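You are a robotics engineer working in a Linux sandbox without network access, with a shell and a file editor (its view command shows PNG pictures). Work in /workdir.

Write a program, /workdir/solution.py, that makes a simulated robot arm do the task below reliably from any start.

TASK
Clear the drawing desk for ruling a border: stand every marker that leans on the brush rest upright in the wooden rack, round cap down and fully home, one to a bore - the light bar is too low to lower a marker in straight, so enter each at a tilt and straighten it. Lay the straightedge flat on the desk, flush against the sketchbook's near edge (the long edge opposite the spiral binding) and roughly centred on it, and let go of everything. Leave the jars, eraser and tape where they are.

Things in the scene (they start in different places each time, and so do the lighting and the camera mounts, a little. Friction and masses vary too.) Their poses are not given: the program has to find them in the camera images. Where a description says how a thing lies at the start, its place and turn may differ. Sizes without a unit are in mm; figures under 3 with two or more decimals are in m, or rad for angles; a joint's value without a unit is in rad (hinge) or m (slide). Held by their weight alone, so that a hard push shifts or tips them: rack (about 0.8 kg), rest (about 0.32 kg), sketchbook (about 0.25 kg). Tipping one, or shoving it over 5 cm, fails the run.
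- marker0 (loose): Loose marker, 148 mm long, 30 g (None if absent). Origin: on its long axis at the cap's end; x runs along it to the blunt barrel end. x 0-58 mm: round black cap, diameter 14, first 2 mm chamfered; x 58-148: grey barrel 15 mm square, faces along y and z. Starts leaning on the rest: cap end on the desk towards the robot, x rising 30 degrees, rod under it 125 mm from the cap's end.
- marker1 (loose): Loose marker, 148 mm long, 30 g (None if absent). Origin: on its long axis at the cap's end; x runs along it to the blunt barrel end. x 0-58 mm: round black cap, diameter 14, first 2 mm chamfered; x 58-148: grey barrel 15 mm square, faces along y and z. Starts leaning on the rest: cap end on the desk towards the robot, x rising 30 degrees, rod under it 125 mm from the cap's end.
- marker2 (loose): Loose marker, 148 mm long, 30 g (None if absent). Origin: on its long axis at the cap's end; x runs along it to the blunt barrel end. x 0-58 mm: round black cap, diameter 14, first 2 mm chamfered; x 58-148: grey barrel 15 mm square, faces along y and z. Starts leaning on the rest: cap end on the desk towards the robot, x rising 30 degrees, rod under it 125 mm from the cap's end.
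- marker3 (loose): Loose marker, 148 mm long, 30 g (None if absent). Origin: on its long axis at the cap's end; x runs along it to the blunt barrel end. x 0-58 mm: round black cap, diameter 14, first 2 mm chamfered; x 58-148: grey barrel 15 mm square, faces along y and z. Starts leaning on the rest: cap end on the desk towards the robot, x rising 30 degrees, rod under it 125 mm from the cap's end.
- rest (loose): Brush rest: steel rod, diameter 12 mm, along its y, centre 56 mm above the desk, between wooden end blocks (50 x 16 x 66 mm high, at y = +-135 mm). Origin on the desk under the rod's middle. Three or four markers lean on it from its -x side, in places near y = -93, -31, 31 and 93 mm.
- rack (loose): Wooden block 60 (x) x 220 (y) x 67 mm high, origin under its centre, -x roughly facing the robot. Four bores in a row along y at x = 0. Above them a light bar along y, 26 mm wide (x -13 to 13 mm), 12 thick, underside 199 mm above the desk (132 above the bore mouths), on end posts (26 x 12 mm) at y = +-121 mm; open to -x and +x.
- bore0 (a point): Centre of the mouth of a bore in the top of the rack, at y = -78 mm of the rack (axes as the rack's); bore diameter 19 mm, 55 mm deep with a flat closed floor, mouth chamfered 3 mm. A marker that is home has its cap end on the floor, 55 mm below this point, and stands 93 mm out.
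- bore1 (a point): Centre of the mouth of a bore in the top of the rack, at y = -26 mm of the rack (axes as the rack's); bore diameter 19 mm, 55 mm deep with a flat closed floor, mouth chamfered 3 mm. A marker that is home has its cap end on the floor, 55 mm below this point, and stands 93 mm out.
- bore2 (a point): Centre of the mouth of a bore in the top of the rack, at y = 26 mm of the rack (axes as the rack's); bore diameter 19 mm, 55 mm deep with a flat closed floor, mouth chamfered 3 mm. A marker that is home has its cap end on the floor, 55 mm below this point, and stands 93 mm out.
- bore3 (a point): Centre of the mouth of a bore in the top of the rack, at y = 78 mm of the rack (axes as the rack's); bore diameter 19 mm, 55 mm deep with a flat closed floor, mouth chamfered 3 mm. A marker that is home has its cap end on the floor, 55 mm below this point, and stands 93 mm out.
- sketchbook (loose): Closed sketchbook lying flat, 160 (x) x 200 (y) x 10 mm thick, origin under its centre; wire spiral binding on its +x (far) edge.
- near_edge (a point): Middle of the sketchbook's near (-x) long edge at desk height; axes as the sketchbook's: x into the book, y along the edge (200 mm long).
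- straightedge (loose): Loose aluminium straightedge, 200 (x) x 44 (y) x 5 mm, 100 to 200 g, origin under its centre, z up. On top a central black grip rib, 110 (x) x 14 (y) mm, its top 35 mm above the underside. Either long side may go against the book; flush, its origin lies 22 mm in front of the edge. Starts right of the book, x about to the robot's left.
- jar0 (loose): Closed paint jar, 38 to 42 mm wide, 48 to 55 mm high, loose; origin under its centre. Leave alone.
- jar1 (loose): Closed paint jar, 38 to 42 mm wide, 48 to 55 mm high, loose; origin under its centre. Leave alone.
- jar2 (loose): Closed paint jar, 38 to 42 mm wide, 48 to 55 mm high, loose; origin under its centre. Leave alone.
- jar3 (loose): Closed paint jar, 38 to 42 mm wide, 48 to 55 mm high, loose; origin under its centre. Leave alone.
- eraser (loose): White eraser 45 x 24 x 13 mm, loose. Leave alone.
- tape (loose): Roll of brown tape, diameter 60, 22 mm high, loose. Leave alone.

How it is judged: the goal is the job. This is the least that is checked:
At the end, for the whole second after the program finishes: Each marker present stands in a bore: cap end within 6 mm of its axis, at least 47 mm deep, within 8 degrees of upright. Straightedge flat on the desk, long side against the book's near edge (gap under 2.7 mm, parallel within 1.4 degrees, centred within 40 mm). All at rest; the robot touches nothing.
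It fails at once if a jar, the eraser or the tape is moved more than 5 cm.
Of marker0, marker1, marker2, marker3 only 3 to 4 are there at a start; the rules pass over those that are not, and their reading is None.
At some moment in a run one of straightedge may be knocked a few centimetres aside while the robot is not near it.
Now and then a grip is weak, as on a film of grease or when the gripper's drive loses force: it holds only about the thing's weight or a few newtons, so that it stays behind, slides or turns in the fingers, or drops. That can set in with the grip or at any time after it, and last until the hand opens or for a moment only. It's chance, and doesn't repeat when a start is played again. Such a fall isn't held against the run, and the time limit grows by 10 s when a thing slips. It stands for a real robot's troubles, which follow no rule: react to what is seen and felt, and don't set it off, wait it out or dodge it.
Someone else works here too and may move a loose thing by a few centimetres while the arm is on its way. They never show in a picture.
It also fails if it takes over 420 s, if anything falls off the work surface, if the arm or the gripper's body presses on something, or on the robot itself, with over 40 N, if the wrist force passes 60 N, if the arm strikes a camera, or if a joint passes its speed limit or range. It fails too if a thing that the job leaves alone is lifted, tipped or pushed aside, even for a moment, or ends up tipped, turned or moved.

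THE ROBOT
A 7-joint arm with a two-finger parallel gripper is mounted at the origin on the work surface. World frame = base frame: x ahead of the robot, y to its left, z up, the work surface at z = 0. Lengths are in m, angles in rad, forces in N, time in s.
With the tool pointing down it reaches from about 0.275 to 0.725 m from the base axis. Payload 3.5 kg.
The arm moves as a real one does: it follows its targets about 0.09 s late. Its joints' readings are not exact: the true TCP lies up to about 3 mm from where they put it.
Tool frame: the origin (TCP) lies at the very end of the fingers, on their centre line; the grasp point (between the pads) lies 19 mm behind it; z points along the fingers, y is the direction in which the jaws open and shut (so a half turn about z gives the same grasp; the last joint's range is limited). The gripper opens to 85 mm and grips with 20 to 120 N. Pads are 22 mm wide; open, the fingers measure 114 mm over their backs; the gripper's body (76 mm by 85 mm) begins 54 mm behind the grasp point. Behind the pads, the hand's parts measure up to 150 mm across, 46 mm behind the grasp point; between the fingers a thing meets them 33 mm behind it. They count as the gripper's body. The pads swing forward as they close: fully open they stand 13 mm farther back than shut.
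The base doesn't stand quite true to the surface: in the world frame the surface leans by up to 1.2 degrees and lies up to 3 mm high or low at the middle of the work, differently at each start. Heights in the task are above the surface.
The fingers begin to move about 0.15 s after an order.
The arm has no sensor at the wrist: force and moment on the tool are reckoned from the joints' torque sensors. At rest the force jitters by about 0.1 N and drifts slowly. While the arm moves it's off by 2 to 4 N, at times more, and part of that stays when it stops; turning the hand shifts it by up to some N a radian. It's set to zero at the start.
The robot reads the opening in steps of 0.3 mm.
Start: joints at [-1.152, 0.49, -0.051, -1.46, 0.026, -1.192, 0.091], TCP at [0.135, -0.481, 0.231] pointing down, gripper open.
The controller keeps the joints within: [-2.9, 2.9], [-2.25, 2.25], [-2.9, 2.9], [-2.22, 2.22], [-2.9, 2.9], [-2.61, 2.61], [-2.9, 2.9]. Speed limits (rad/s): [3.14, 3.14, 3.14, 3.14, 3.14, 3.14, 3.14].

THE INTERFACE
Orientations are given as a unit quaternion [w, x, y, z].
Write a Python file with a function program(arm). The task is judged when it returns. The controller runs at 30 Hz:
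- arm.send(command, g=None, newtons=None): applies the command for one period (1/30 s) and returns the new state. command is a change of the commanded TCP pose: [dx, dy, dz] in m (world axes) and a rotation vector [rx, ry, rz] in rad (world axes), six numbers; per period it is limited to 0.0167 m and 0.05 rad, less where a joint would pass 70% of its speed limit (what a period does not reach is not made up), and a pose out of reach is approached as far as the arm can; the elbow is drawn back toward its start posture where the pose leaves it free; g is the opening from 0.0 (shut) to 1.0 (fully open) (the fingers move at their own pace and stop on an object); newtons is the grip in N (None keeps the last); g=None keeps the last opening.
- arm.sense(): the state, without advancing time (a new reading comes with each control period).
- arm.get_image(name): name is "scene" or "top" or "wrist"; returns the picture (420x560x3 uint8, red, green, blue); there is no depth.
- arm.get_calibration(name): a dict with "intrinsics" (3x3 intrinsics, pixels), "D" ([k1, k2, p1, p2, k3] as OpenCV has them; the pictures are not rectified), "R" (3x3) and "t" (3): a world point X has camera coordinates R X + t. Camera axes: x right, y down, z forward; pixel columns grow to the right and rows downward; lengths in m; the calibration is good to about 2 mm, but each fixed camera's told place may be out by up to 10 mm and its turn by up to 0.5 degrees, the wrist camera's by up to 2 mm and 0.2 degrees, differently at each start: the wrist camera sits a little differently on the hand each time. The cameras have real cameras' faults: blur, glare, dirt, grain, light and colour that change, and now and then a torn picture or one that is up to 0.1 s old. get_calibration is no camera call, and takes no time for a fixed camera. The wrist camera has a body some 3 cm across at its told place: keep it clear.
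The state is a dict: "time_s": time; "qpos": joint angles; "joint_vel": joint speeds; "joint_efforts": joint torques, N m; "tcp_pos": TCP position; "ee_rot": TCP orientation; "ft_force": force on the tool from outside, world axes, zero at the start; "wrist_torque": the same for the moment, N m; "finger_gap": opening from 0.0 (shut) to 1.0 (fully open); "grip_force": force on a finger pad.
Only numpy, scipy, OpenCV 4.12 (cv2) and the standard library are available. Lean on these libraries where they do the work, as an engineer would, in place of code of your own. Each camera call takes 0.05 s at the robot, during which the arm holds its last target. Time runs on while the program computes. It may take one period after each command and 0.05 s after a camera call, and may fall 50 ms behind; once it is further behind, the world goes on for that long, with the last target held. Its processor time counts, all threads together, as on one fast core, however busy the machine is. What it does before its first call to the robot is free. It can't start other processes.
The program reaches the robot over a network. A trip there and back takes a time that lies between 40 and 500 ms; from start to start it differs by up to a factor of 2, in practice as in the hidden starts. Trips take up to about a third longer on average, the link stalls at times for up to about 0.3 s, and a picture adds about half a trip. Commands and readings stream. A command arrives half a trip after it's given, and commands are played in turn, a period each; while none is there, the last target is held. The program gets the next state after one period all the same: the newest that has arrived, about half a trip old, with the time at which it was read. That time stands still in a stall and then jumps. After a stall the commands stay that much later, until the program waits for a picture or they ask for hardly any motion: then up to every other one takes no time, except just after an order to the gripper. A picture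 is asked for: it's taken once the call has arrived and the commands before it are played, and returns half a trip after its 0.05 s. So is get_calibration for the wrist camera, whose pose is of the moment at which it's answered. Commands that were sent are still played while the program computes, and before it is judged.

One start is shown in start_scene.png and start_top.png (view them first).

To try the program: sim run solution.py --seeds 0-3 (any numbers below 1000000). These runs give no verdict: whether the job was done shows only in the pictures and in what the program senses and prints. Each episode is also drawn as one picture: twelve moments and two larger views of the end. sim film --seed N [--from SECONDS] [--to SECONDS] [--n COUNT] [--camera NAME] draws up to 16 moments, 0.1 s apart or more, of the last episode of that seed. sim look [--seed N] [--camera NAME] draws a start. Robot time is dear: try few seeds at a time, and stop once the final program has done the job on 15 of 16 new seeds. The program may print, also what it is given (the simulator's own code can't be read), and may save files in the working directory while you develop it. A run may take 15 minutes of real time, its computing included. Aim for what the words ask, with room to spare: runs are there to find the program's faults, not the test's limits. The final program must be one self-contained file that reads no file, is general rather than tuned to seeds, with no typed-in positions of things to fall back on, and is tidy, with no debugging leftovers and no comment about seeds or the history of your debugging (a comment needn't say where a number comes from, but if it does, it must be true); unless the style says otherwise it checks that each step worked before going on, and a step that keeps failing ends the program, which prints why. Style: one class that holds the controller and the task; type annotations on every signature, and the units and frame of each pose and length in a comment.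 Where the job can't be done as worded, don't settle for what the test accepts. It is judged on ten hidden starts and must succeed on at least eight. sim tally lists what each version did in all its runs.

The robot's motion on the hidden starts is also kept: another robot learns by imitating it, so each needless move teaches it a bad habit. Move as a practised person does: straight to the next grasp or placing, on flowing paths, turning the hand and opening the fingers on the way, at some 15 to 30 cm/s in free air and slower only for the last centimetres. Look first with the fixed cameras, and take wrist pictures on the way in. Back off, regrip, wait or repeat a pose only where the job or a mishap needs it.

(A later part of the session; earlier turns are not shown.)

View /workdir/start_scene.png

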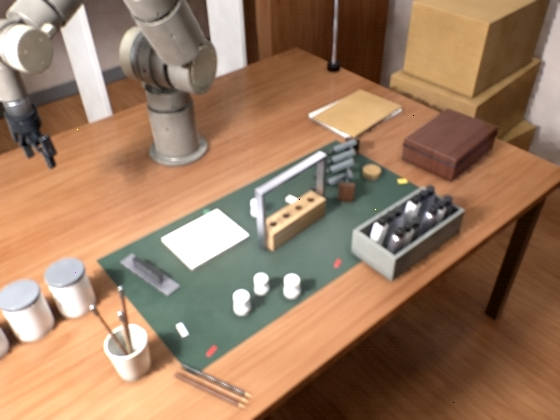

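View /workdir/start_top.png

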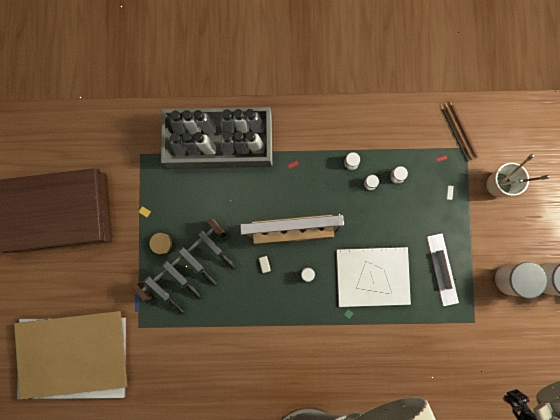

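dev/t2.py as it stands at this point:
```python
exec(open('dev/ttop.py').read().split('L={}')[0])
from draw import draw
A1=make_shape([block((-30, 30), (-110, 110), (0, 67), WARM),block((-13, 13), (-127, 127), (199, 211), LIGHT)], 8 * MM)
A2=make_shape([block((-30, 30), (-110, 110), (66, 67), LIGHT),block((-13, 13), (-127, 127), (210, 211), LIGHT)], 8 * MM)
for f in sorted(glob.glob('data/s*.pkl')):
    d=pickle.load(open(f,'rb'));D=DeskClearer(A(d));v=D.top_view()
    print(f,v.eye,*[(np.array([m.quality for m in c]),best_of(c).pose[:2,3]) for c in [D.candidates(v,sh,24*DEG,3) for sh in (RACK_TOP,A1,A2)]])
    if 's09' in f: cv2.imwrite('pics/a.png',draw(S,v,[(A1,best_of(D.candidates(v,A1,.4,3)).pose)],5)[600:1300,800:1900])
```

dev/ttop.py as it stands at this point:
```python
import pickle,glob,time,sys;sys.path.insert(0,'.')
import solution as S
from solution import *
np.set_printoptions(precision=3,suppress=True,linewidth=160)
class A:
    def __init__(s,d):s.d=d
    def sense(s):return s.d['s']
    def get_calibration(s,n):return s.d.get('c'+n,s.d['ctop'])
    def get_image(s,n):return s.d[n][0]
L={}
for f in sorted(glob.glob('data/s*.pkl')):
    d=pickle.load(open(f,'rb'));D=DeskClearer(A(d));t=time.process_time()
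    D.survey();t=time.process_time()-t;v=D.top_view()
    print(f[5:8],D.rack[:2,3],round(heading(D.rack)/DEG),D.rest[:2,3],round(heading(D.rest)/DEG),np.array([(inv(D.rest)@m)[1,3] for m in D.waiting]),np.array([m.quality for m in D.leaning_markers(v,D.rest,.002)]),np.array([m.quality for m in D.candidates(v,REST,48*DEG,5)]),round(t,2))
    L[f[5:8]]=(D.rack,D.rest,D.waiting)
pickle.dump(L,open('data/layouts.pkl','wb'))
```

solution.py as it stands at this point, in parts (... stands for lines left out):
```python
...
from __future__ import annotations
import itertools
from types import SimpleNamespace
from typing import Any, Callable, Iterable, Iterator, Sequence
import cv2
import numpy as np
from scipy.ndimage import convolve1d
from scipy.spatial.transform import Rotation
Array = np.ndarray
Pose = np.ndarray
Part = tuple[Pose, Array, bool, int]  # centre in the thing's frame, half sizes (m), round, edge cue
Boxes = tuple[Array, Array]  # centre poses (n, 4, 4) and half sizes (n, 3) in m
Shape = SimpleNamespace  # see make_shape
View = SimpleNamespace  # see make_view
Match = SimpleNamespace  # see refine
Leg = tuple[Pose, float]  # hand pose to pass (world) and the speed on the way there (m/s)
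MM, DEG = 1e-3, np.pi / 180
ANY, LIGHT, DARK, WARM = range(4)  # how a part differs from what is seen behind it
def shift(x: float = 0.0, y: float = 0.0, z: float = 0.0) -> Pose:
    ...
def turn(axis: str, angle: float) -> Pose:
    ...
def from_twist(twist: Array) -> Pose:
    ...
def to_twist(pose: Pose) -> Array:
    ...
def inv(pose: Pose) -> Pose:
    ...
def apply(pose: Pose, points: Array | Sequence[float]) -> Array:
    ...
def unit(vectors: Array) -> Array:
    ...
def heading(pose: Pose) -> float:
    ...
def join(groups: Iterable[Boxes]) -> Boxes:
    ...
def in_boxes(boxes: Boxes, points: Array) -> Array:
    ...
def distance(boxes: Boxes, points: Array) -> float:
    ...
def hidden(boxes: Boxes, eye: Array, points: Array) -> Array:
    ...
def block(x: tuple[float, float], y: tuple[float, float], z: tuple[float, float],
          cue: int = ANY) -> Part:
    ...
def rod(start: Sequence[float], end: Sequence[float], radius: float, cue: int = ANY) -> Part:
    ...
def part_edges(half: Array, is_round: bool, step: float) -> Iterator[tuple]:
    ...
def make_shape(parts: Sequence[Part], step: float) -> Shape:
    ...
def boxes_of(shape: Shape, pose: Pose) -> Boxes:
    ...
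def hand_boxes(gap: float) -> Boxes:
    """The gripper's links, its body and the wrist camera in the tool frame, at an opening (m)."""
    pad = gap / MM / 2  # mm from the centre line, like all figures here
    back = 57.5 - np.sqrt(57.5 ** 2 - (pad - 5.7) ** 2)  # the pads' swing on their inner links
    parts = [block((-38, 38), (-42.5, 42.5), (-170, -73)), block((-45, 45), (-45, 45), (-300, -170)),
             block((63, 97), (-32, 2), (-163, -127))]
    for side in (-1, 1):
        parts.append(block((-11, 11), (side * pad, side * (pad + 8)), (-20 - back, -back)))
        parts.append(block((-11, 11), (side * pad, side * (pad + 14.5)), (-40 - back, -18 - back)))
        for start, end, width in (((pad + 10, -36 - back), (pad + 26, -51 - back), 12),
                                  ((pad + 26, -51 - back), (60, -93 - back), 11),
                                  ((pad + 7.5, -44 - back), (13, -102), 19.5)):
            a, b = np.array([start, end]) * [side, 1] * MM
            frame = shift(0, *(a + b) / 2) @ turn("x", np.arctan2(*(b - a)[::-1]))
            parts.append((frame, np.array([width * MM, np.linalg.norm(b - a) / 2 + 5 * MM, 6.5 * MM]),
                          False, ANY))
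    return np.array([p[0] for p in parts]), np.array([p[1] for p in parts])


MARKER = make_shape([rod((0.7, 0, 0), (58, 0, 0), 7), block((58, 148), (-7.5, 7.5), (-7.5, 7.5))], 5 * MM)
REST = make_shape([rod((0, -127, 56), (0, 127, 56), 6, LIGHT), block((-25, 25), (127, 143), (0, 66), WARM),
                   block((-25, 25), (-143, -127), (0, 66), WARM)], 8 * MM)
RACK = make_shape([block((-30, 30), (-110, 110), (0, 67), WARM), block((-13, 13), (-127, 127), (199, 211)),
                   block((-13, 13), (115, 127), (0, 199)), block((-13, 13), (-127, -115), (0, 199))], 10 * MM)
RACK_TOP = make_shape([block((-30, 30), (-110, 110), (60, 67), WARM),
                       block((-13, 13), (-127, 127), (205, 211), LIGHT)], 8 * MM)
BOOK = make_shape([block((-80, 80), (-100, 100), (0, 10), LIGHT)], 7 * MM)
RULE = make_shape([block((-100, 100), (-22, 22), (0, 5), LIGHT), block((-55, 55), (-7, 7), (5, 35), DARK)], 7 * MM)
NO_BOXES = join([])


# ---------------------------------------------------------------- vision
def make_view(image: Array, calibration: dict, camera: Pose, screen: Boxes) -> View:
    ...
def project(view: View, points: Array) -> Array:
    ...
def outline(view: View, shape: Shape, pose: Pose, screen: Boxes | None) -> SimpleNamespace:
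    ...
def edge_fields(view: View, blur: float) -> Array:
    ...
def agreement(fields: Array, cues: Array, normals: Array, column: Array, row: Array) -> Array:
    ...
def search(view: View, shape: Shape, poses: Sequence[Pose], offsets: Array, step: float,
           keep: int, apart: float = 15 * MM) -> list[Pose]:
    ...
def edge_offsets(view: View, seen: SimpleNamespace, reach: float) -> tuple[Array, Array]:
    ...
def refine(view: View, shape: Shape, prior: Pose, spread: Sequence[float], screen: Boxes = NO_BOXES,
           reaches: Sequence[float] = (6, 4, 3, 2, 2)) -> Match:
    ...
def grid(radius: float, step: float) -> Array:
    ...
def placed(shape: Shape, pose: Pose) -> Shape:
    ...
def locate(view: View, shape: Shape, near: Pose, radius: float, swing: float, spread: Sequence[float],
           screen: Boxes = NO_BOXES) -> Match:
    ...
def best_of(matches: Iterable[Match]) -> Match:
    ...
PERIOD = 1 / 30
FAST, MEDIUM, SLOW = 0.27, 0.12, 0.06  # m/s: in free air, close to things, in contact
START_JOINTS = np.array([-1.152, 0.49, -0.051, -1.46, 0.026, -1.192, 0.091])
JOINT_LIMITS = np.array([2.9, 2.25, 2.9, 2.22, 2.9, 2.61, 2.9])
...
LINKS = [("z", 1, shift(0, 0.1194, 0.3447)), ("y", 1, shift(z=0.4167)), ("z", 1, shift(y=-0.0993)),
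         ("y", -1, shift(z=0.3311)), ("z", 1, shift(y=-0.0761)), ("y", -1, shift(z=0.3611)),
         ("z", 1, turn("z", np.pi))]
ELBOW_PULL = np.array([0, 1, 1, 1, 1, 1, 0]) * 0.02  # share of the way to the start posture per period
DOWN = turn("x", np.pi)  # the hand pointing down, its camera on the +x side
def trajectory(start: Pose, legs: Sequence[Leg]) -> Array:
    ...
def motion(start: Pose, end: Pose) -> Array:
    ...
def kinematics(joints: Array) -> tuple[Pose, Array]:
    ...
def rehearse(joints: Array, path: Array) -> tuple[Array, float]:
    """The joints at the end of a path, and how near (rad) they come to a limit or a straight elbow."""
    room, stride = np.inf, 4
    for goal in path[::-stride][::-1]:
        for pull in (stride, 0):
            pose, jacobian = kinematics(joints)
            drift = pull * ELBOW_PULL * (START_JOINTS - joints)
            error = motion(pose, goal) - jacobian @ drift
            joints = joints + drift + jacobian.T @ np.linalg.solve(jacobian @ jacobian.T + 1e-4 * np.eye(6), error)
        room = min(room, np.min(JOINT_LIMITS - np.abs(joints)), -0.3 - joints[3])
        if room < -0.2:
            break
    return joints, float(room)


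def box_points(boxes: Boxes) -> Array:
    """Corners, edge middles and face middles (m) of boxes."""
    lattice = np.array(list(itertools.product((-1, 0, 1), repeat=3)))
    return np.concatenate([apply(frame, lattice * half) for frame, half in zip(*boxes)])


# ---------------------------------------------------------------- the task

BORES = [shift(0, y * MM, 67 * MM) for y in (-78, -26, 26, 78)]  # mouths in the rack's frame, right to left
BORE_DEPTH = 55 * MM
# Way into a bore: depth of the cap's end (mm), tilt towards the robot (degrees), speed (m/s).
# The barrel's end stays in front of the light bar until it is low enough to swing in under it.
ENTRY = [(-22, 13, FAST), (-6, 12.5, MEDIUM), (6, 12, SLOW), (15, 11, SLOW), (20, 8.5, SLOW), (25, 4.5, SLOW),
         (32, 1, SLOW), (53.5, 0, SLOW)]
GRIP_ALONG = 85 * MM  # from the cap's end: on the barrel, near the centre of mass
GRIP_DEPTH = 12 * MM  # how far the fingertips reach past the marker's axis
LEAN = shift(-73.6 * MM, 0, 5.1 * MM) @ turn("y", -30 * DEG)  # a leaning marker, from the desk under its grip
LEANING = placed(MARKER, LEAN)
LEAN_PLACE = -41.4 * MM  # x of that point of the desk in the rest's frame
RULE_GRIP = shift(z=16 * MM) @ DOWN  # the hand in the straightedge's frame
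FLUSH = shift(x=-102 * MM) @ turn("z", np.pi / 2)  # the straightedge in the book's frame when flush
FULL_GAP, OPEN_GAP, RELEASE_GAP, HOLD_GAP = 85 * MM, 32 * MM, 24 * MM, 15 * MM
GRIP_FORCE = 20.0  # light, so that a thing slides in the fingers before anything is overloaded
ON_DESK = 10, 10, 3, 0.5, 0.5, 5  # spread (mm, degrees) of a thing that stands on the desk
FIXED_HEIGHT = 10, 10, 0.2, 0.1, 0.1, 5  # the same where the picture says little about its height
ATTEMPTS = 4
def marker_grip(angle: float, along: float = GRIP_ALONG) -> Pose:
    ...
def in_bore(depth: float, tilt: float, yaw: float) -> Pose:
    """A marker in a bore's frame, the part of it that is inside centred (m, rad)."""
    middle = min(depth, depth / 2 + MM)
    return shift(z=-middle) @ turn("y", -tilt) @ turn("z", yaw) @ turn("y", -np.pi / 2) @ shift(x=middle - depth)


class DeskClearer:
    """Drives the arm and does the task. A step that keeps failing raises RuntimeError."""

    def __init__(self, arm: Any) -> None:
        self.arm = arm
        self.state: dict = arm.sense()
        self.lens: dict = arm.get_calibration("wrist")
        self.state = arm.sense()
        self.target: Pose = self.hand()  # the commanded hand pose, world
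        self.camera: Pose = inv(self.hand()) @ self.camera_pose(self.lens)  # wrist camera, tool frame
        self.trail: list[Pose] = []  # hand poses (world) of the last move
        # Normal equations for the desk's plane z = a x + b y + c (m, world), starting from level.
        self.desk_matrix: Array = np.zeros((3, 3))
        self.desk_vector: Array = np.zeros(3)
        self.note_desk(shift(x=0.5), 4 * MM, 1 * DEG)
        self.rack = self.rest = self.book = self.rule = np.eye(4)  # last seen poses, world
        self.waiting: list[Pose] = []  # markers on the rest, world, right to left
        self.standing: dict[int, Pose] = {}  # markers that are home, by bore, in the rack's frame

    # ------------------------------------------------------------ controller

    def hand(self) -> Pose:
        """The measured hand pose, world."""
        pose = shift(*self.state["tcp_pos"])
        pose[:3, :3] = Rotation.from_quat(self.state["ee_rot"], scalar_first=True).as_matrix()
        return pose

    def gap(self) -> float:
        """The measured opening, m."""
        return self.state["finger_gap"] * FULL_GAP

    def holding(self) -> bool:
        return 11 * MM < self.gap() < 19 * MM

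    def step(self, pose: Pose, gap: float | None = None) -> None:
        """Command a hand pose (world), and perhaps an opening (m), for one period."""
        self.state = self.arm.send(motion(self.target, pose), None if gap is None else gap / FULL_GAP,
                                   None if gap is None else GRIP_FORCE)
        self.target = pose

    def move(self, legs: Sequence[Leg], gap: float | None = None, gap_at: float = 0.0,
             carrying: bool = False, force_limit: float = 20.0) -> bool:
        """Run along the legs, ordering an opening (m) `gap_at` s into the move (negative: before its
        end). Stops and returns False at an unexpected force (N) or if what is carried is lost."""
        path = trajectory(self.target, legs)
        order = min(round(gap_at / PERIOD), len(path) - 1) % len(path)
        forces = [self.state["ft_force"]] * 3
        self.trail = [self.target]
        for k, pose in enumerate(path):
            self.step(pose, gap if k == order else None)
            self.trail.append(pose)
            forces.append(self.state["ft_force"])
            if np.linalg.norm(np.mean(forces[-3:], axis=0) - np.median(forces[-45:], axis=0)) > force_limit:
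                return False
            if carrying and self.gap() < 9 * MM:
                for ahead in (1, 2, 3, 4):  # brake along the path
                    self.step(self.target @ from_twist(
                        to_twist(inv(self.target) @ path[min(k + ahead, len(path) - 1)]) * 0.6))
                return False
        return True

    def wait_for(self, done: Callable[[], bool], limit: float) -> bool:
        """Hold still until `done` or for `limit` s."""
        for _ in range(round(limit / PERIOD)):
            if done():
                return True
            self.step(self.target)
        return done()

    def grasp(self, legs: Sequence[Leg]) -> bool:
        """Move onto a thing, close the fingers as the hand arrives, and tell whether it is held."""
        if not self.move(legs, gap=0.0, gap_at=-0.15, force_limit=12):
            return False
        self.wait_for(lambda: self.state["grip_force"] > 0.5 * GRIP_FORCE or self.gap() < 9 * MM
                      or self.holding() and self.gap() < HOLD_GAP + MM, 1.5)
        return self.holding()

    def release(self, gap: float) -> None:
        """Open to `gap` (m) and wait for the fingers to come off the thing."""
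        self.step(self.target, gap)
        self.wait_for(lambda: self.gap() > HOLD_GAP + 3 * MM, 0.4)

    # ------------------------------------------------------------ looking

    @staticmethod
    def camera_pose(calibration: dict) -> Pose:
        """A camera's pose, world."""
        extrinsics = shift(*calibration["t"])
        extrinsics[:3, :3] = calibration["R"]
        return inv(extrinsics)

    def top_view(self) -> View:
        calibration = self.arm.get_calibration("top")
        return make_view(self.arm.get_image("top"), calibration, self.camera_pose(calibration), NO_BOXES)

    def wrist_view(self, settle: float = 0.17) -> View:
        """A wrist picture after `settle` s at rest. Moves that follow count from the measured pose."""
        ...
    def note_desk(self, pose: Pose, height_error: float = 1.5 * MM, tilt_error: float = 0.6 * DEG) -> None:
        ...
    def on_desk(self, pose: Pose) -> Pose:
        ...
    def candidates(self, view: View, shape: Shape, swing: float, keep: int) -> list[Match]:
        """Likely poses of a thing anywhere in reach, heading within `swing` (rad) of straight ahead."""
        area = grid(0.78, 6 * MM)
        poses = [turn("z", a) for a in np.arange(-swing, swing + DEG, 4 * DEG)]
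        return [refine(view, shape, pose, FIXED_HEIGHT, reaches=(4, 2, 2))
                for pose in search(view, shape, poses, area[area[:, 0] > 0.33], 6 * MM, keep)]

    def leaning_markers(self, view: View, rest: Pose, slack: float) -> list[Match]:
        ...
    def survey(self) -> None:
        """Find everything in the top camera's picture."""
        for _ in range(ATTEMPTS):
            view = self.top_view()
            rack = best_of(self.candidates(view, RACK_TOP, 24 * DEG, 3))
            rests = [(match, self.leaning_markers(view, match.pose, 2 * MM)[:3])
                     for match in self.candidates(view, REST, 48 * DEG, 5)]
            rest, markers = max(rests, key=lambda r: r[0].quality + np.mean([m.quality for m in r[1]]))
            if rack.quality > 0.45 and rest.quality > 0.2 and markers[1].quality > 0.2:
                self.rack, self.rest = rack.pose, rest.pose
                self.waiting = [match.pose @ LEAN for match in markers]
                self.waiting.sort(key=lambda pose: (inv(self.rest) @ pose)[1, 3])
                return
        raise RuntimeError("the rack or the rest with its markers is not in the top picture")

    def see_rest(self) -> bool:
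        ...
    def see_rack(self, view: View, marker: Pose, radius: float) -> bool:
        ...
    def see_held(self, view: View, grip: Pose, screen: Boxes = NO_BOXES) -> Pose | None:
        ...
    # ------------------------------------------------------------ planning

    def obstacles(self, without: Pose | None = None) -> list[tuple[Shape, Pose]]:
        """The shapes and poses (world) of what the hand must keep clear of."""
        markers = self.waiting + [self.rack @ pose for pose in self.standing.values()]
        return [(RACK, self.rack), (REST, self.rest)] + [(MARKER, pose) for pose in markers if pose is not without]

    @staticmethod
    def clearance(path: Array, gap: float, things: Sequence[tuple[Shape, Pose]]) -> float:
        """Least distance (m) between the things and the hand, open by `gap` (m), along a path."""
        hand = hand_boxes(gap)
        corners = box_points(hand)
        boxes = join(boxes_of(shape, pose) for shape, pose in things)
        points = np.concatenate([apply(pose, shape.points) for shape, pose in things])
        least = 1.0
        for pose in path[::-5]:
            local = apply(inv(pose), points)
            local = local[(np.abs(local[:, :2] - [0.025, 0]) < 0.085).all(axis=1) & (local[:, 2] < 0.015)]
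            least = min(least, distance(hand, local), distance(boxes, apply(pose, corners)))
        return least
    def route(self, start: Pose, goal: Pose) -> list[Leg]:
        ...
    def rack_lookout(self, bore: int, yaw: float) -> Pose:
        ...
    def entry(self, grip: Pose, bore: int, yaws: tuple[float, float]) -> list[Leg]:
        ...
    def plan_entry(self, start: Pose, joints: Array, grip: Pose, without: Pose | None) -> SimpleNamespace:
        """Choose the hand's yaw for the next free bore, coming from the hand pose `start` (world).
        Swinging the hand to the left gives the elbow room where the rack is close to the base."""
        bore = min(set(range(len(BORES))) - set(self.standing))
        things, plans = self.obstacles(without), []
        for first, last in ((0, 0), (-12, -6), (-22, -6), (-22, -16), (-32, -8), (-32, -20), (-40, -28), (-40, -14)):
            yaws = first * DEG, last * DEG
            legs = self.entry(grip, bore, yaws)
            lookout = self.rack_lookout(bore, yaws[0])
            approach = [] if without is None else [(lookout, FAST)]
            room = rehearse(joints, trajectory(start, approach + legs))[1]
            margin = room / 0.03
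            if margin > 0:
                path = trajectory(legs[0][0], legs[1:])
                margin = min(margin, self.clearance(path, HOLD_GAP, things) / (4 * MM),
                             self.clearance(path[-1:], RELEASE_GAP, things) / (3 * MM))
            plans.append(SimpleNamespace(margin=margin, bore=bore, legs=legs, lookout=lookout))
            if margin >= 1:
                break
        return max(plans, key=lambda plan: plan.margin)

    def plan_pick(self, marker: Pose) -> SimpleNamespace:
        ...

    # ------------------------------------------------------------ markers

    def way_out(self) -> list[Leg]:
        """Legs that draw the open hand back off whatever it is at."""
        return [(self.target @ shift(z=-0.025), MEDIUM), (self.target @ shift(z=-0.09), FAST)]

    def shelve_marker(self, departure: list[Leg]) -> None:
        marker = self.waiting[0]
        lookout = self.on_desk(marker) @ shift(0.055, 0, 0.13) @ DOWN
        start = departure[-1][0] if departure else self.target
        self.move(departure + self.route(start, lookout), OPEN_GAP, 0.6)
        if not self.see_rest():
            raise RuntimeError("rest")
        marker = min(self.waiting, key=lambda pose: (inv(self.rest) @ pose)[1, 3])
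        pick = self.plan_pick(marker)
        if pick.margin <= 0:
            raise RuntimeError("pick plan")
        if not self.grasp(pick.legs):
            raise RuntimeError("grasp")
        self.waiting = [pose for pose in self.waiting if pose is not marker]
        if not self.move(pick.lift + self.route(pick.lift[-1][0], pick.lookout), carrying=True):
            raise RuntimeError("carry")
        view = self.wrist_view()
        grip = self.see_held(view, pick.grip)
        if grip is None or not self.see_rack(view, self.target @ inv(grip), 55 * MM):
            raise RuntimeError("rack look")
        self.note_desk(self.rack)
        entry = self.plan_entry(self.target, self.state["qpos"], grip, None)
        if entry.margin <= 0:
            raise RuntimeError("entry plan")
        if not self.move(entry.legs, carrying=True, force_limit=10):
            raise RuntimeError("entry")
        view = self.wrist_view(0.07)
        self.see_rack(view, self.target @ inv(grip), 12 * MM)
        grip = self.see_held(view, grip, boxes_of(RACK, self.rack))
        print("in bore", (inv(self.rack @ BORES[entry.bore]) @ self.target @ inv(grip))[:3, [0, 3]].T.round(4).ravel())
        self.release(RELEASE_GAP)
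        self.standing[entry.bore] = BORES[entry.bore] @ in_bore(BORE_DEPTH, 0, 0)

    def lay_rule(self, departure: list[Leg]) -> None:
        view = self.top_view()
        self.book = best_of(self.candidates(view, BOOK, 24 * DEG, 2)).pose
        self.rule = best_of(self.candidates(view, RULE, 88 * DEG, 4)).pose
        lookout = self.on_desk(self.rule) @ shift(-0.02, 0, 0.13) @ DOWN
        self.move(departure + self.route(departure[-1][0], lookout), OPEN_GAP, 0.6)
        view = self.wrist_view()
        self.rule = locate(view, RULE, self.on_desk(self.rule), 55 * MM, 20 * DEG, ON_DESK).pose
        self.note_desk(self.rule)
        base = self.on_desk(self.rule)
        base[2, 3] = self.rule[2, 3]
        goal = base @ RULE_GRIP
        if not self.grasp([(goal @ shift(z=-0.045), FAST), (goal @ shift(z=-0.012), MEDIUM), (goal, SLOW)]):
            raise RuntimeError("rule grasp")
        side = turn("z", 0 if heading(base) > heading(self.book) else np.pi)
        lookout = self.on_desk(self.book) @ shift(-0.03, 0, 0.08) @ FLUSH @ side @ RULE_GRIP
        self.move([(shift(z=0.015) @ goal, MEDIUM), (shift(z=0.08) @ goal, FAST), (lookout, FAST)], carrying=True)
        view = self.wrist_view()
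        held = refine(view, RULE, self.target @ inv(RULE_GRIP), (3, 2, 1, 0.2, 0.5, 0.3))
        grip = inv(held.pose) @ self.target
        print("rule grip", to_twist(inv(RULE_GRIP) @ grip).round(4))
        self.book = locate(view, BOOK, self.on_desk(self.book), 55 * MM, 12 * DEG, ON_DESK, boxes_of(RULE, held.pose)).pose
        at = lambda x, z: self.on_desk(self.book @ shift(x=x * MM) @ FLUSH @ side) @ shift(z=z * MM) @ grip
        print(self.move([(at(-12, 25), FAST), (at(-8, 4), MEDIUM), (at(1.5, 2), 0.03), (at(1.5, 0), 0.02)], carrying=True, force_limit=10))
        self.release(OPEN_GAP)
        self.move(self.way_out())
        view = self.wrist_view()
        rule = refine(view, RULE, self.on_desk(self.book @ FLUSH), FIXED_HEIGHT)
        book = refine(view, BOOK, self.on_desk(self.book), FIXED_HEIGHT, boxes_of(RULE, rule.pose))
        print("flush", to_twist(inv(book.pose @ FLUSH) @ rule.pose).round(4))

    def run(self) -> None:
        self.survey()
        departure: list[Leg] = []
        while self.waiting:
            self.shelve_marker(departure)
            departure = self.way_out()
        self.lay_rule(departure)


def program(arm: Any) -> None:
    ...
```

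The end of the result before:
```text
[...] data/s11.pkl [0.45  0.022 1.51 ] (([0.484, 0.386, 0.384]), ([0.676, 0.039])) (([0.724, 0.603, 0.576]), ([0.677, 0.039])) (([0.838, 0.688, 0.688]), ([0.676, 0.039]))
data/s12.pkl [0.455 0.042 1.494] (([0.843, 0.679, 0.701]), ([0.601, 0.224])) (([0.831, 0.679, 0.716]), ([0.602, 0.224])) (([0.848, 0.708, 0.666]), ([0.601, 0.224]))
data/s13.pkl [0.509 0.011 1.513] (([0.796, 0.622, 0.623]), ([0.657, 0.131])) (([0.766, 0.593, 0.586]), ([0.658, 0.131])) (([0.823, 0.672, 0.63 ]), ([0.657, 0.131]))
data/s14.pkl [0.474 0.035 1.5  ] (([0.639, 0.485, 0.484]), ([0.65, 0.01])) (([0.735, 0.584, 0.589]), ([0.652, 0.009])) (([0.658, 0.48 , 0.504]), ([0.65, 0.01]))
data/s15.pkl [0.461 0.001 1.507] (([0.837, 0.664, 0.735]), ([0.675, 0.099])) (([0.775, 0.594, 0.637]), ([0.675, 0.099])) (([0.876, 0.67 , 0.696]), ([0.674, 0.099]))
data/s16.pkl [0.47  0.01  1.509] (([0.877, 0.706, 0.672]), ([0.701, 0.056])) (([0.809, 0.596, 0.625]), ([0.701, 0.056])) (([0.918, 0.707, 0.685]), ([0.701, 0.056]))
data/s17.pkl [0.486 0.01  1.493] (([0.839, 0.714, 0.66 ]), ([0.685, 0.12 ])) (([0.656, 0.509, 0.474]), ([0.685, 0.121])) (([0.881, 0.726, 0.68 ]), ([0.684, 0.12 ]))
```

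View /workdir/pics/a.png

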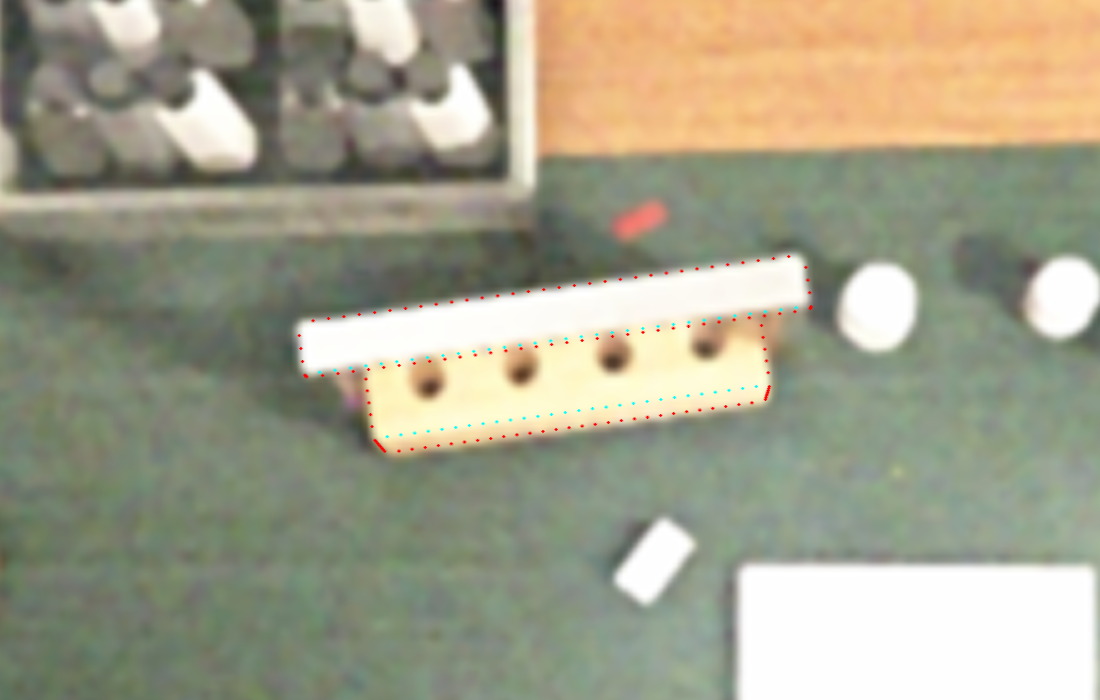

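```bash
cd /workdir; python3 - <<'E'
s=open('solution.py').read()
s=s.replace('''RACK_TOP = make_shape([block((-30, 30), (-110, 110), (60, 67), WARM),
                       block((-13, 13), (-127, 127), (205, 211), LIGHT)], 8 * MM)''','''RACK_TOP = make_shape([block((-30, 30), (-110, 110), (66, 67), LIGHT),
                       block((-13, 13), (-127, 127), (210, 211), LIGHT)], 8 * MM)''')
s=s.replace('''        return [refine(view, shape, pose, FIXED_HEIGHT, reaches=(4, 2, 2))
                for pose in search(view, shape, poses, area[area[:, 0] > 0.33], 6 * MM, keep)]''','''        bands = [area[(area[:, 0] >= x) & (area[:, 0] < x + 0.15)] for x in (0.33, 0.48, 0.63)]
        return [refine(view, shape, pose, FIXED_HEIGHT, reaches=(4, 2, 2))
                for band in bands for pose in search(view, shape, poses, band, 6 * MM, keep)]''')
s=s.replace("RACK_TOP, 24 * DEG, 3","RACK_TOP, 24 * DEG, 2").replace("REST, 48 * DEG, 5","REST, 48 * DEG, 2").replace("BOOK, 24 * DEG, 2","BOOK, 24 * DEG, 1").replace("RULE, 88 * DEG, 4","RULE, 88 * DEG, 2")
s=s.replace("2 * MM)[:3])","2 * MM)[:4])").replace("for m in r[1]]))","for m in r[1][:3]]))").replace("for match in markers]\n                self.waiting.sort","for match in markers if match.quality > markers[0].quality / 2]\n                self.waiting.sort")
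open('solution.py','w').write(s)
E
sed -i 's/48\*DEG,5/48*DEG,2/' dev/ttop.py
export OMP_NUM_THREADS=1 OPENBLAS_NUM_THREADS=1; python3 dev/ttop.py
cat > dev/tplan.py <<'E'
exec(open('dev/ttop.py').read().split('L={}')[0])
L=pickle.load(open('data/layouts.pkl','rb'));d=pickle.load(open('data/s00.pkl','rb'))
for n,(x,y,a) in dict(w1=(.58,.04,0),w2=(.575,.0,5),w3=(.58,.1,10)).items(): L[n]=(shift(x,y)@turn('z',a*DEG),)+L['s08'][1:]
for n,(rack,rest,w) in L.items():
    D=DeskClearer(A(d));D.rack,D.rest,D.waiting=rack,rest,list(w);q=d['s']['qpos'];dep=[];out=n
    def go(legs):
        global q
        p=trajectory(D.target,legs);q,r=rehearse(q,p);D.target=p[-1];D.state=dict(D.state,qpos=q);return r,p
    while D.waiting:
        m=D.waiting[0];look=D.on_desk(m)@shift(.055,0,.13)@DOWN
        r0,p=go(dep+D.route(dep[-1][0] if dep else D.target,look));c0=D.clearance(p[15:],.032,D.obstacles())
        t=time.process_time();k=D.plan_pick(m);t=time.process_time()-t;go(k.legs);D.waiting.pop(0)
        if k.lookout is None: out+=' PICKFAIL %.1f'%k.margin;continue
        r1,p=go(k.lift+D.route(k.lift[-1][0],k.lookout));c1=D.clearance(p[20:],.015,D.obstacles());e=D.plan_entry(D.target,q,k.grip,None);r2,p=go(e.legs)
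        out+=f'\n   a{np.arccos(-k.grip[0,2])/DEG:.0f} y{(heading(e.lookout)-heading(rack))/DEG:.0f},{(heading(e.legs[-1][0])-heading(rack))/DEG:.0f} m{k.margin:.1f},{e.margin:.1f} room {r0:.2f} {r1:.2f} {r2:.2f} cl {c0*1e3:.0f} {c1*1e3:.0f} t{t:.2f} {q}'
        D.standing[e.bore]=BORES[e.bore]@in_bore(.055,0,0);dep=D.way_out()
    print(out)
E
python3 dev/tplan.py
```

```text
s00 [0.681 0.116] 0 [0.508 0.363] 19 [-0.087 -0.036  0.09 ] [0.592 0.571 0.543 0.203 0.104] [0.277 0.311 0.353 0.237 0.344 0.322] 0.62
s01 [0.688 0.115] 8 [0.541 0.141] -20 [-0.097 -0.025  0.03   0.091] [0.628 0.612 0.601 0.584 0.135] [0.174 0.151 0.648 0.397 0.222 0.288] 0.44
s02 [0.702 0.084] 0 [0.597 0.12 ] -14 [-0.09  -0.03   0.033  0.095] [0.584 0.535 0.469 0.404 0.138] [0.175 0.319 0.458 0.198 0.278 0.184] 0.46
s03 [0.686 0.124] 5 [0.577 0.119] 13 [-0.096 -0.028  0.035] [0.607 0.553 0.53  0.108 0.032] [0.141 0.164 0.561 0.323 0.307 0.329] 0.44
s04 [0.706 0.022] 0 [0.598 0.107] -27 [-0.026  0.038  0.098] [ 0.615  0.577  0.543  0.049 -0.034] [0.174 0.165 0.481 0.251 0.189 0.366] 0.44
s05 [0.655 0.043] 2 [0.562 0.108] -15 [-0.085 -0.024  0.031  0.091] [0.646 0.613 0.576 0.566 0.004] [0.38  0.385 0.63  0.281 0.231 0.162] 0.44
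s06 [0.602 0.01 ] 4 [0.632 0.322] 20 [-0.097 -0.024  0.029] [0.554 0.55  0.51  0.053 0.013] [0.226 0.15  0.205 0.272 0.43  0.2  ] 0.4
s07 [0.69  0.063] 2 [0.587 0.263] -8 [-0.092 -0.031  0.035] [0.632 0.629 0.619 0.044 0.033] [0.162 0.255 0.594 0.189 0.376 0.209] 0.4
s08 [0.609 0.142] 7 [0.465 0.298] 21 [-0.094 -0.035  0.032  0.089] [0.581 0.579 0.574 0.511 0.026] [0.648 0.282 0.376 0.36  0.366 0.16 ] 0.41
s09 [0.711 0.077] 6 [0.48  0.288] -5 [-0.027  0.033  0.098] [0.456 0.401 0.393 0.027 0.021] [0.291 0.23  0.642 0.348 0.243 0.176] 0.42
s10 [0.632 0.096] 1 [0.541 0.105] -2 [-0.027  0.036  0.101] [ 0.659  0.617  0.557  0.068 -0.03 ] [0.318 0.297 0.614 0.378 0.167 0.146] 0.41
s11 [0.676 0.039] 1 [0.535 0.25 ] 16 [-0.089 -0.032  0.091] [ 0.497  0.476  0.444  0.096 -0.022] [0.104 0.141 0.626 0.327 0.24  0.331] 0.41
s12 [0.601 0.224] 1 [0.448 0.308] 29 [-0.083 -0.029  0.033  0.098] [0.559 0.523 0.427 0.34  0.035] [0.664 0.345 0.376 0.347 0.056 0.077] 0.48
s13 [0.657 0.131] 2 [0.527 0.18 ] 4 [-0.085 -0.031  0.027  0.099] [0.478 0.437 0.411 0.342 0.033] [0.384 0.359 0.617 0.361 0.309 0.306] 0.42
s14 [0.65 0.01] 8 [0.51 0.18] -8 [-0.028  0.033  0.097] [0.535 0.512 0.505 0.049 0.042] [0.202 0.143 0.664 0.333 0.19  0.257] 0.45
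s15 [0.674 0.099] 0 [0.538 0.251] -10 [-0.085 -0.024  0.03   0.101] [0.601 0.571 0.546 0.491 0.042] [0.402 0.4   0.69  0.376 0.354 0.313] 0.46
s16 [0.701 0.056] 4 [0.578 0.35 ] 18 [-0.095 -0.022  0.091] [0.465 0.429 0.37  0.097 0.04 ] [0.3   0.228 0.365 0.309 0.252 0.261] 0.46
s17 [0.684 0.12 ] 3 [0.556 0.232] 16 [-0.02   0.036  0.096] [0.642 0.612 0.584 0.13  0.011] [0.173 0.073 0.604 0.352 0.224 0.34 ] 0.51
s00
   a60 y-0,-0 m1.7,1.7 room 0.09 0.23 0.07 cl 69 78 t0.02 [ 0.345  0.965 -0.13  -1.994  0.248  0.839  0.067]
   a60 y-0,-0 m4.0,4.0 room -0.10 0.32 0.16 cl 41 84 t0.02 [ 0.551  1.029 -0.246 -1.909  0.365  0.765  0.139]
   a60 y-0,-0 m2.3,4.0 room -0.00 0.37 0.26 cl 37 80 t0.02 [ 0.772  1.142 -0.417 -1.799  0.456  0.654  0.275]
s01
   a60 y-0,-0 m1.8,1.7 room 0.18 0.27 0.07 cl 69 74 t0.03 [ 0.126  0.915  0.006 -2.029 -0.008  0.848 -0.003]
   a60 y-0,-0 m3.6,3.6 room -0.17 0.35 0.11 cl 20 71 t0.04 [ 0.33   0.955 -0.093 -1.989  0.108  0.838  0.063]
   a60 y-0,-0 m4.0,3.9 room -0.12 0.29 0.12 cl 23 79 t0.02 [ 0.473  0.966 -0.117 -1.941  0.254  0.792  0.04 ]
   a60 y-0,-0 m1.7,1.7 room -0.05 0.33 0.22 cl 23 81 t0.03 [ 0.703  1.054 -0.277 -1.849  0.351  0.72   0.161]
s02
   a60 y-0,-0 m1.7,1.7 room 0.29 0.24 0.07 cl 69 74 t0.02 [ 0.158  0.923 -0.014 -1.982  0.163  0.812 -0.031]
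   a60 y-0,-0 m4.0,4.0 room -0.09 0.32 0.14 cl 41 71 t0.02 [ 0.367  0.976 -0.131 -1.913  0.275  0.771  0.042]
   a60 y-0,-0 m4.0,4.0 room -0.01 0.36 0.25 cl 45 67 t0.02 [ 0.593  1.067 -0.293 -1.818  0.371  0.695  0.163]
   a60 y-0,-0 m1.7,1.7 room 0.10 0.41 0.33 cl 45 63 t0.02 [ 0.797  1.183 -0.46  -1.711  0.457  0.585  0.299]
s03
   a72 y-0,-0 m0.5,1.7 room 0.34 0.34 0.05 cl 61 74 t0.08 [ 0.294  1.145 -0.115 -2.024  0.124  1.268  0.112]
   a60 y-0,-0 m3.4,3.1 room -0.20 0.28 0.09 cl 32 80 t0.03 [ 0.395  0.957 -0.098 -1.962  0.243  0.81   0.028]
   a60 y-0,-0 m4.0,4.0 room -0.08 0.34 0.19 cl 37 88 t0.02 [ 0.614  1.031 -0.237 -1.875  0.35   0.743  0.124]
s04
   a60 y-0,-0 m2.9,1.7 room 0.27 0.28 0.10 cl 69 77 t0.04 [-0.01   0.921  0.005 -2.003 -0.014  0.828 -0.001]
   a60 y-0,-0 m1.7,1.4 room -0.14 0.28 0.04 cl 20 71 t0.02 [ 0.082  0.9    0.052 -1.992  0.157  0.803 -0.091]
   a60 y-0,-0 m1.7,4.0 room -0.10 0.31 0.14 cl 23 67 t0.02 [ 0.329  0.969 -0.114 -1.918  0.248  0.774  0.033]
s05
   a60 y-12,-6 m1.7,1.6 room 0.25 0.17 0.05 cl 69 83 t0.03 [ 0.27   0.998 -0.199 -2.076  0.142  0.941  0.179]
   a60 y-12,-6 m3.6,3.6 room -0.19 0.25 0.12 cl 45 83 t0.03 [ 0.493  1.066 -0.312 -2.021  0.259  0.886  0.282]
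   a60 y-0,-0 m2.1,2.4 room -0.12 0.28 0.07 cl 45 72 t0.04 [ 0.512  1.031 -0.257 -2.04   0.228  0.903  0.225]
   a60 y-0,-0 m1.7,1.7 room -0.14 0.23 0.11 cl 45 60 t0.03 [ 0.667  1.055 -0.298 -1.966  0.37   0.811  0.22 ]
s06
   a60 y-32,-20 m2.4,2.8 room 0.12 0.22 0.11 cl 9 17 t0.07 [ 0.607  1.242 -0.521 -2.082  0.338  0.912  0.593]
   a60 y-22,-16 m1.3,1.4 room -0.20 0.16 0.04 cl 51 75 t0.05 [ 0.663  1.178 -0.452 -2.096  0.399  0.905  0.487]
   a60 y-22,-6 m2.0,2.0 room -0.19 0.20 0.06 cl 44 75 t0.04 [ 0.699  1.211 -0.47  -2.159  0.241  1.045  0.55 ]
s07
   a60 y-0,-0 m1.8,1.7 room 0.20 0.26 0.07 cl 69 72 t0.03 [ 0.116  0.935 -0.048 -2.033  0.035  0.872  0.038]
   a60 y-0,-0 m1.3,1.0 room -0.15 0.26 0.03 cl 41 85 t0.02 [ 0.218  0.918 -0.012 -2.01   0.201  0.836 -0.038]
   a60 y-0,-0 m4.0,4.0 room -0.11 0.30 0.14 cl 45 78 t0.02 [ 0.463  0.994 -0.173 -1.927  0.299  0.787  0.084]
s08
   a60 y-12,-6 m1.7,1.8 room 0.07 0.23 0.06 cl 69 73 t0.05 [ 0.672  1.142 -0.407 -2.113  0.237  0.989  0.438] PICKFAIL -73.0 PICKFAIL -99.7 PICKFAIL -104.9
s09
   a60 y0,0 m2.9,1.7 room 0.01 0.31 0.10 cl 69 72 t0.03 [-0.     0.904  0.071 -1.989 -0.044  0.793 -0.052]
   a60 y-12,-6 m1.1,3.6 room -0.15 0.32 0.16 cl 49 79 t0.02 [ 0.312  0.962 -0.088 -1.892  0.27   0.748 -0.008] PICKFAIL -0.1
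s10
   a60 y-12,-6 m2.0,2.2 room 0.21 0.16 0.07 cl 62 60 t0.03 [ 0.574  1.108 -0.371 -2.07   0.282  0.927  0.371]
   a60 y-12,-6 m3.6,3.6 room -0.17 0.25 0.15 cl 37 83 t0.03 [ 0.786  1.193 -0.485 -1.992  0.387  0.812  0.482]
   a60 y-0,-0 m1.0,2.3 room -0.06 0.20 0.07 cl 37 83 t0.02 [ 0.741  1.079 -0.34  -2.006  0.404  0.834  0.281]
s11
   a60 y-12,-6 m2.5,2.9 room 0.18 0.26 0.12 cl 69 79 t0.03 [ 0.277  1.007 -0.208 -2.007  0.173  0.874  0.172]
   a60 y0,0 m3.6,1.9 room -0.14 0.33 0.06 cl 53 83 t0.03 [ 0.267  0.959 -0.118 -2.042  0.148  0.888  0.086]
   a60 y0,0 m2.0,2.4 room -0.16 0.28 0.07 cl 37 80 t0.02 [ 0.415  0.971 -0.144 -1.987  0.295  0.831  0.069]
s12
   a60 y0,0 m1.3,1.4 room 0.06 0.14 0.04 cl 67 80 t0.03 [ 0.907  1.148 -0.43  -2.031  0.456  0.83   0.405]
   a60 y0,0 m4.0,4.0 room -0.10 0.25 0.16 cl 20 85 t0.03 [ 1.094  1.244 -0.558 -1.912  0.553  0.664  0.492]
   a60 y0,0 m4.0,4.0 room 0.05 0.34 0.26 cl 30 74 t0.02 [ 1.263  1.388 -0.721 -1.788  0.589  0.48   0.658]
   a66 y0,0 m1.1,2.4 room 0.19 0.44 0.27 cl 23 80 t0.07 [ 1.436  1.7   -0.947 -1.661  0.655  0.358  0.96 ]
s13
   a60 y-0,-0 m2.8,1.7 room 0.19 0.25 0.06 cl 69 67 t0.04 [ 0.442  1.013 -0.226 -2.047  0.184  0.912  0.198]
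   a60 y-0,-0 m2.8,2.8 room -0.17 0.25 0.08 cl 34 85 t0.02 [ 0.572  1.012 -0.228 -1.987  0.339  0.832  0.151]
   a60 y-0,-0 m4.0,4.0 room -0.08 0.31 0.19 cl 37 88 t0.02 [ 0.794  1.11  -0.381 -1.882  0.441  0.723  0.268]
   a60 y-0,-0 m1.1,1.7 room 0.05 0.37 0.28 cl 37 88 t0.02 [ 0.994  1.238 -0.549 -1.765  0.519  0.582  0.411]
s14
   a60 y-22,-6 m2.5,2.4 room 0.11 0.19 0.07 cl 69 73 t0.03 [ 0.042  0.964 -0.133 -2.125 -0.132  1.002  0.133] PICKFAIL -10.4 PICKFAIL -1429.5
s15
   a60 y-12,-6 m1.1,2.9 room 0.13 0.16 0.13 cl 69 73 t0.02 [ 0.492  1.054 -0.292 -1.944  0.336  0.8    0.216]
   a60 y-0,-0 m3.5,3.3 room -0.04 0.27 0.10 cl 37 76 t0.02 [ 0.477  0.998 -0.196 -1.968  0.314  0.818  0.115]
   a60 y-0,-0 m4.0,4.0 room -0.06 0.31 0.20 cl 45 78 t0.02 [ 0.704  1.096 -0.355 -1.866  0.412  0.72   0.239]
   a60 y-0,-0 m1.2,1.7 room 0.07 0.37 0.29 cl 45 81 t0.03 [ 0.907  1.221 -0.524 -1.753  0.491  0.589  0.385]
s16
   a60 y0,0 m2.4,1.6 room 0.19 0.32 0.05 cl 69 68 t0.03 [-0.038  0.889  0.088 -2.032 -0.019  0.821 -0.075]
   a60 y0,0 m3.6,3.2 room -0.17 0.37 0.10 cl 49 82 t0.03 [ 0.185  0.933 -0.036 -1.992  0.086  0.827  0.012]
   a60 y0,0 m1.9,3.1 room -0.12 0.32 0.09 cl 30 78 t0.03 [ 0.323  0.94  -0.054 -1.951  0.234  0.792 -0.018]
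s17
   a60 y-12,-6 m1.3,2.9 room 0.16 0.23 0.15 cl 69 74 t0.02 [ 0.449  1.018 -0.224 -1.922  0.32   0.782  0.133]
   a60 y-0,-0 m3.7,3.5 room -0.02 0.31 0.11 cl 45 79 t0.02 [ 0.437  0.971 -0.134 -1.949  0.292  0.799  0.049]
   a60 y-0,-0 m1.4,4.0 room -0.05 0.36 0.22 cl 45 82 t0.02 [ 0.666  1.062 -0.293 -1.852  0.392  0.717  0.166]
w1
   a60 y-32,-20 m1.7,2.8 room 0.07 0.21 0.11 cl 69 65 t0.06 [ 0.861  1.404 -0.666 -2.08   0.437  0.79   0.85 ]
   a60 y-22,-16 m2.3,2.4 room -0.15 0.18 0.07 cl 51 75 t0.05 [ 0.933  1.338 -0.619 -2.062  0.516  0.754  0.726]
   a60 y-12,-6 m3.2,1.9 room -0.10 0.25 0.06 cl 36 75 t0.05 [ 0.929  1.298 -0.561 -2.125  0.405  0.908  0.688]
   a66 y-12,-6 m1.1,1.1 room -0.19 0.21 0.11 cl 23 83 t0.31 [ 1.173  1.524 -0.684 -2.012  0.606  0.811  0.844]
w2
   a60 y-32,-20 m1.4,1.3 room 0.07 0.22 0.04 cl 69 50 t0.07 [ 0.571  1.252 -0.501 -2.18   0.288  1.05   0.615] PICKFAIL -136.8 PICKFAIL -139.8 PICKFAIL -150.3
w3
   a66 y-32,-20 m1.7,3.0 room 0.07 0.20 0.09 cl 48 60 t0.19 [ 0.92   1.496 -0.629 -2.082  0.492  1.006  0.828] PICKFAIL -23.7 PICKFAIL -154.5 PICKFAIL -147.7
```

```bash
cd /workdir; python3 - <<'E'
s=open('solution.py').read()
s=s.replace("GRIP_ALONG = 85","GRIP_ALONG = 80").replace("-73.6 * MM","-69.3 * MM").replace("-41.4 * MM","-45.7 * MM")
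s=s.replace('''        room = min(room, np.min(JOINT_LIMITS - np.abs(joints)), -0.3 - joints[3])''','''        room = min(room, np.min(JOINT_LIMITS - np.abs(joints)), -0.3 - joints[3], 1.8 - joints[1])''')
s=s.replace('''and how near (rad) they come to a limit or a straight elbow."""''','''and how near (rad) they come to a limit, to a straight
    elbow or to an elbow that sinks towards the desk."""''')
s=s.replace('''    def shelve_marker(''','''    @staticmethod
    def off_rack(home: Pose) -> list[Leg]:
        """Legs that draw the open hand, from the pose `home` (world), off a marker in the rack. The hand
        dips as it goes, since backing straight out would fold the elbow beyond its limit."""
        return [(home @ shift(z=-0.03) @ turn("y", -7 * DEG), MEDIUM),
                (home @ shift(0.015, 0, -0.095) @ turn("y", -25 * DEG), FAST)]

    def shelve_marker(''')
s=s.replace("            departure = self.way_out()","            departure = self.off_rack(self.target)")
s=s.replace("trajectory(start, approach + legs))[1]","trajectory(start, approach + legs + self.off_rack(legs[-1][0])))[1]")
s=s.replace("self.clearance(path[-1:], RELEASE_GAP, things)","self.clearance(trajectory(path[-1], self.off_rack(path[-1]))[::-1], RELEASE_GAP, things)")
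s=s.replace("lookout = self.on_desk(marker) @ shift(0.055","lookout = self.on_desk(marker) @ shift(0.055")
open('solution.py','w').write(s)
E
sed -i 's/dep=D.way_out()/dep=D.off_rack(D.target)/' dev/tplan.py;export OMP_NUM_THREADS=1 OPENBLAS_NUM_THREADS=1; python3 dev/tplan.py | awk '/^[sw]/{n=$1;next}{print n,$0}' | grep -E "FAIL|room -| -0\.[0-9][0-9] |a(54|66|48|72)|m0|^w|s12|s06"
python3 -c "
from solution import *
print((DOWN@turn('y',-.3))[:3,2], (turn('y',-.3)@DOWN)[:3,2])"
```

```text
s01    a60 y-0,-0 m2.7,2.7 room 0.20 0.27 0.13 cl 26 79 t0.03 [ 0.482  0.986 -0.13  -1.936  0.248  0.802  0.058]
s01    a60 y-0,-0 m1.7,1.7 room 0.27 0.31 0.22 cl 26 81 t0.03 [ 0.712  1.076 -0.29  -1.845  0.344  0.729  0.186]
s04    a60 y-0,-0 m2.5,2.2 room 0.20 0.25 0.06 cl 13 74 t0.03 [ 0.103  0.923  0.024 -1.984  0.144  0.816 -0.06 ]
s06    a60 y-32,-20 m2.7,2.7 room 0.12 0.22 0.12 cl 9 13 t0.06 [ 0.606  1.257 -0.519 -2.078  0.341  0.92   0.599]
s06    a60 y-22,-16 m1.3,1.4 room 0.08 0.16 0.04 cl 25 75 t0.05 [ 0.665  1.197 -0.454 -2.092  0.4    0.914  0.499]
s06    a60 y-22,-16 m2.7,2.7 room 0.08 0.19 0.10 cl 21 75 t0.06 [ 0.901  1.317 -0.593 -2.022  0.48   0.768  0.669]
s07    a60 y-0,-0 m2.0,1.7 room 0.16 0.23 0.05 cl 27 69 t0.03 [ 0.237  0.941 -0.036 -2.002  0.191  0.848 -0.01 ]
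s08    a60 y-12,-6 m2.7,2.7 room 0.07 0.20 0.10 cl 21 83 t0.03 [ 0.845  1.186 -0.45  -2.045  0.372  0.882  0.471]
s09    a72 y0,0 m1.0,2.8 room 0.23 0.29 0.08 cl 26 77 t0.10 [ 0.378  1.138 -0.082 -1.943  0.213  1.18   0.063]
s12    a60 y0,0 m1.3,1.5 room 0.06 0.14 0.04 cl 67 78 t0.03 [ 0.905  1.161 -0.426 -2.028  0.458  0.839  0.409]
s12    a60 y0,0 m2.7,2.7 room 0.16 0.25 0.16 cl 19 84 t0.03 [ 1.093  1.257 -0.556 -1.909  0.554  0.671  0.499]
s12    a60 y0,0 m2.7,2.7 room 0.27 0.34 0.18 cl 30 73 t0.03 [ 1.262  1.401 -0.719 -1.784  0.591  0.486  0.666]
s12    a54 y0,0 m1.1,1.1 room 0.38 0.42 0.15 cl 26 76 t0.16 [ 1.32   1.411 -0.808 -1.673  0.4    0.242  0.879]
s14    a60 y-22,-6 m2.4,2.3 room 0.11 0.19 0.08 cl 69 75 t0.04 [ 0.042  0.979 -0.133 -2.121 -0.13   1.013  0.133]
s14    a60 y-22,-6 m2.7,2.6 room 0.01 0.21 0.11 cl 30 75 t0.04 [ 0.285  1.05  -0.259 -2.106 -0.01   1.035  0.26 ]
s15    a60 y-12,-6 m1.1,2.7 room 0.13 0.16 0.13 cl 69 71 t0.03 [ 0.49   1.066 -0.29  -1.942  0.336  0.809  0.219]
s15    a60 y-0,-0 m2.7,2.7 room 0.25 0.24 0.11 cl 13 79 t0.03 [ 0.488  1.02  -0.21  -1.962  0.307  0.827  0.138]
s15    a60 y-0,-0 m2.7,2.7 room 0.24 0.29 0.20 cl 13 77 t0.03 [ 0.715  1.121 -0.37  -1.861  0.404  0.728  0.269]
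s17    a60 y-0,-0 m1.3,1.0 room 0.16 0.23 0.03 cl 69 79 t0.03 [ 0.218  0.929 -0.01  -2.02   0.178  0.855 -0.03 ]
w1    a60 y-32,-20 m2.2,2.4 room 0.07 0.21 0.07 cl 69 65 t0.07 [ 0.861  1.419 -0.663 -2.076  0.442  0.796  0.857]
w1    a60 y-22,-16 m2.1,2.3 room 0.06 0.17 0.07 cl 29 75 t0.05 [ 0.934  1.357 -0.619 -2.058  0.516  0.761  0.741]
w1    a54 y-12,-6 m1.0,1.2 room 0.09 0.12 0.03 cl 17 83 t0.16 [ 0.828  1.109 -0.474 -2.11   0.36   0.748  0.506]
w1    a60 y-12,-6 m0.4,0.4 room 0.10 0.19 0.10 cl 26 83 t0.59 [ 1.105  1.373 -0.643 -2.024  0.498  0.732  0.76 ]
w2    a60 y-40,-28 m1.6,1.6 room 0.07 0.22 0.11 cl 69 53 t0.07 [ 0.759  1.387 -0.638 -2.071  0.437  0.813  0.802]
w2    a54 y-32,-20 m2.2,2.3 room 0.05 0.17 0.07 cl 25 65 t0.16 [ 0.711  1.157 -0.521 -2.128  0.322  0.771  0.601]
w2    a60 y-32,-20 m1.5,1.6 room 0.08 0.23 0.05 cl 18 65 t0.07 [ 1.01   1.444 -0.682 -2.079  0.463  0.764  0.899]
w2    a54 y-22,-6 m-0.4,-0.4 room 0.06 0.15 0.03 cl 21 75 t0.52 [ 0.828  1.133 -0.484 -2.187  0.241  0.873  0.57 ]
w3    a48 y-32,-8 m0.8,1.3 room 0.07 0.17 0.04 cl 48 46 t0.35 [ 0.44   0.891 -0.304 -2.176 -0.008  0.716  0.32 ]
w3    a60 y-22,-16 m1.1,2.0 room 0.04 0.24 0.06 cl 17 65 t0.08 [ 0.956  1.33  -0.581 -2.094  0.415  0.878  0.715]
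w3    a60 y-22,-16 m2.7,2.7 room 0.06 0.19 0.10 cl 21 75 t0.05 [ 1.138  1.384 -0.653 -2.02   0.515  0.709  0.772]
w3    a66 y-12,-6 m0.9,0.9 room 0.14 0.16 0.05 cl 25 83 t0.55 [ 1.167  1.449 -0.581 -2.067  0.543  0.984  0.738]
[-2.95520207e-01 -1.16994977e-16 -9.55336489e-01] [ 2.95520207e-01 -1.22464680e-16 -9.55336489e-01]
```

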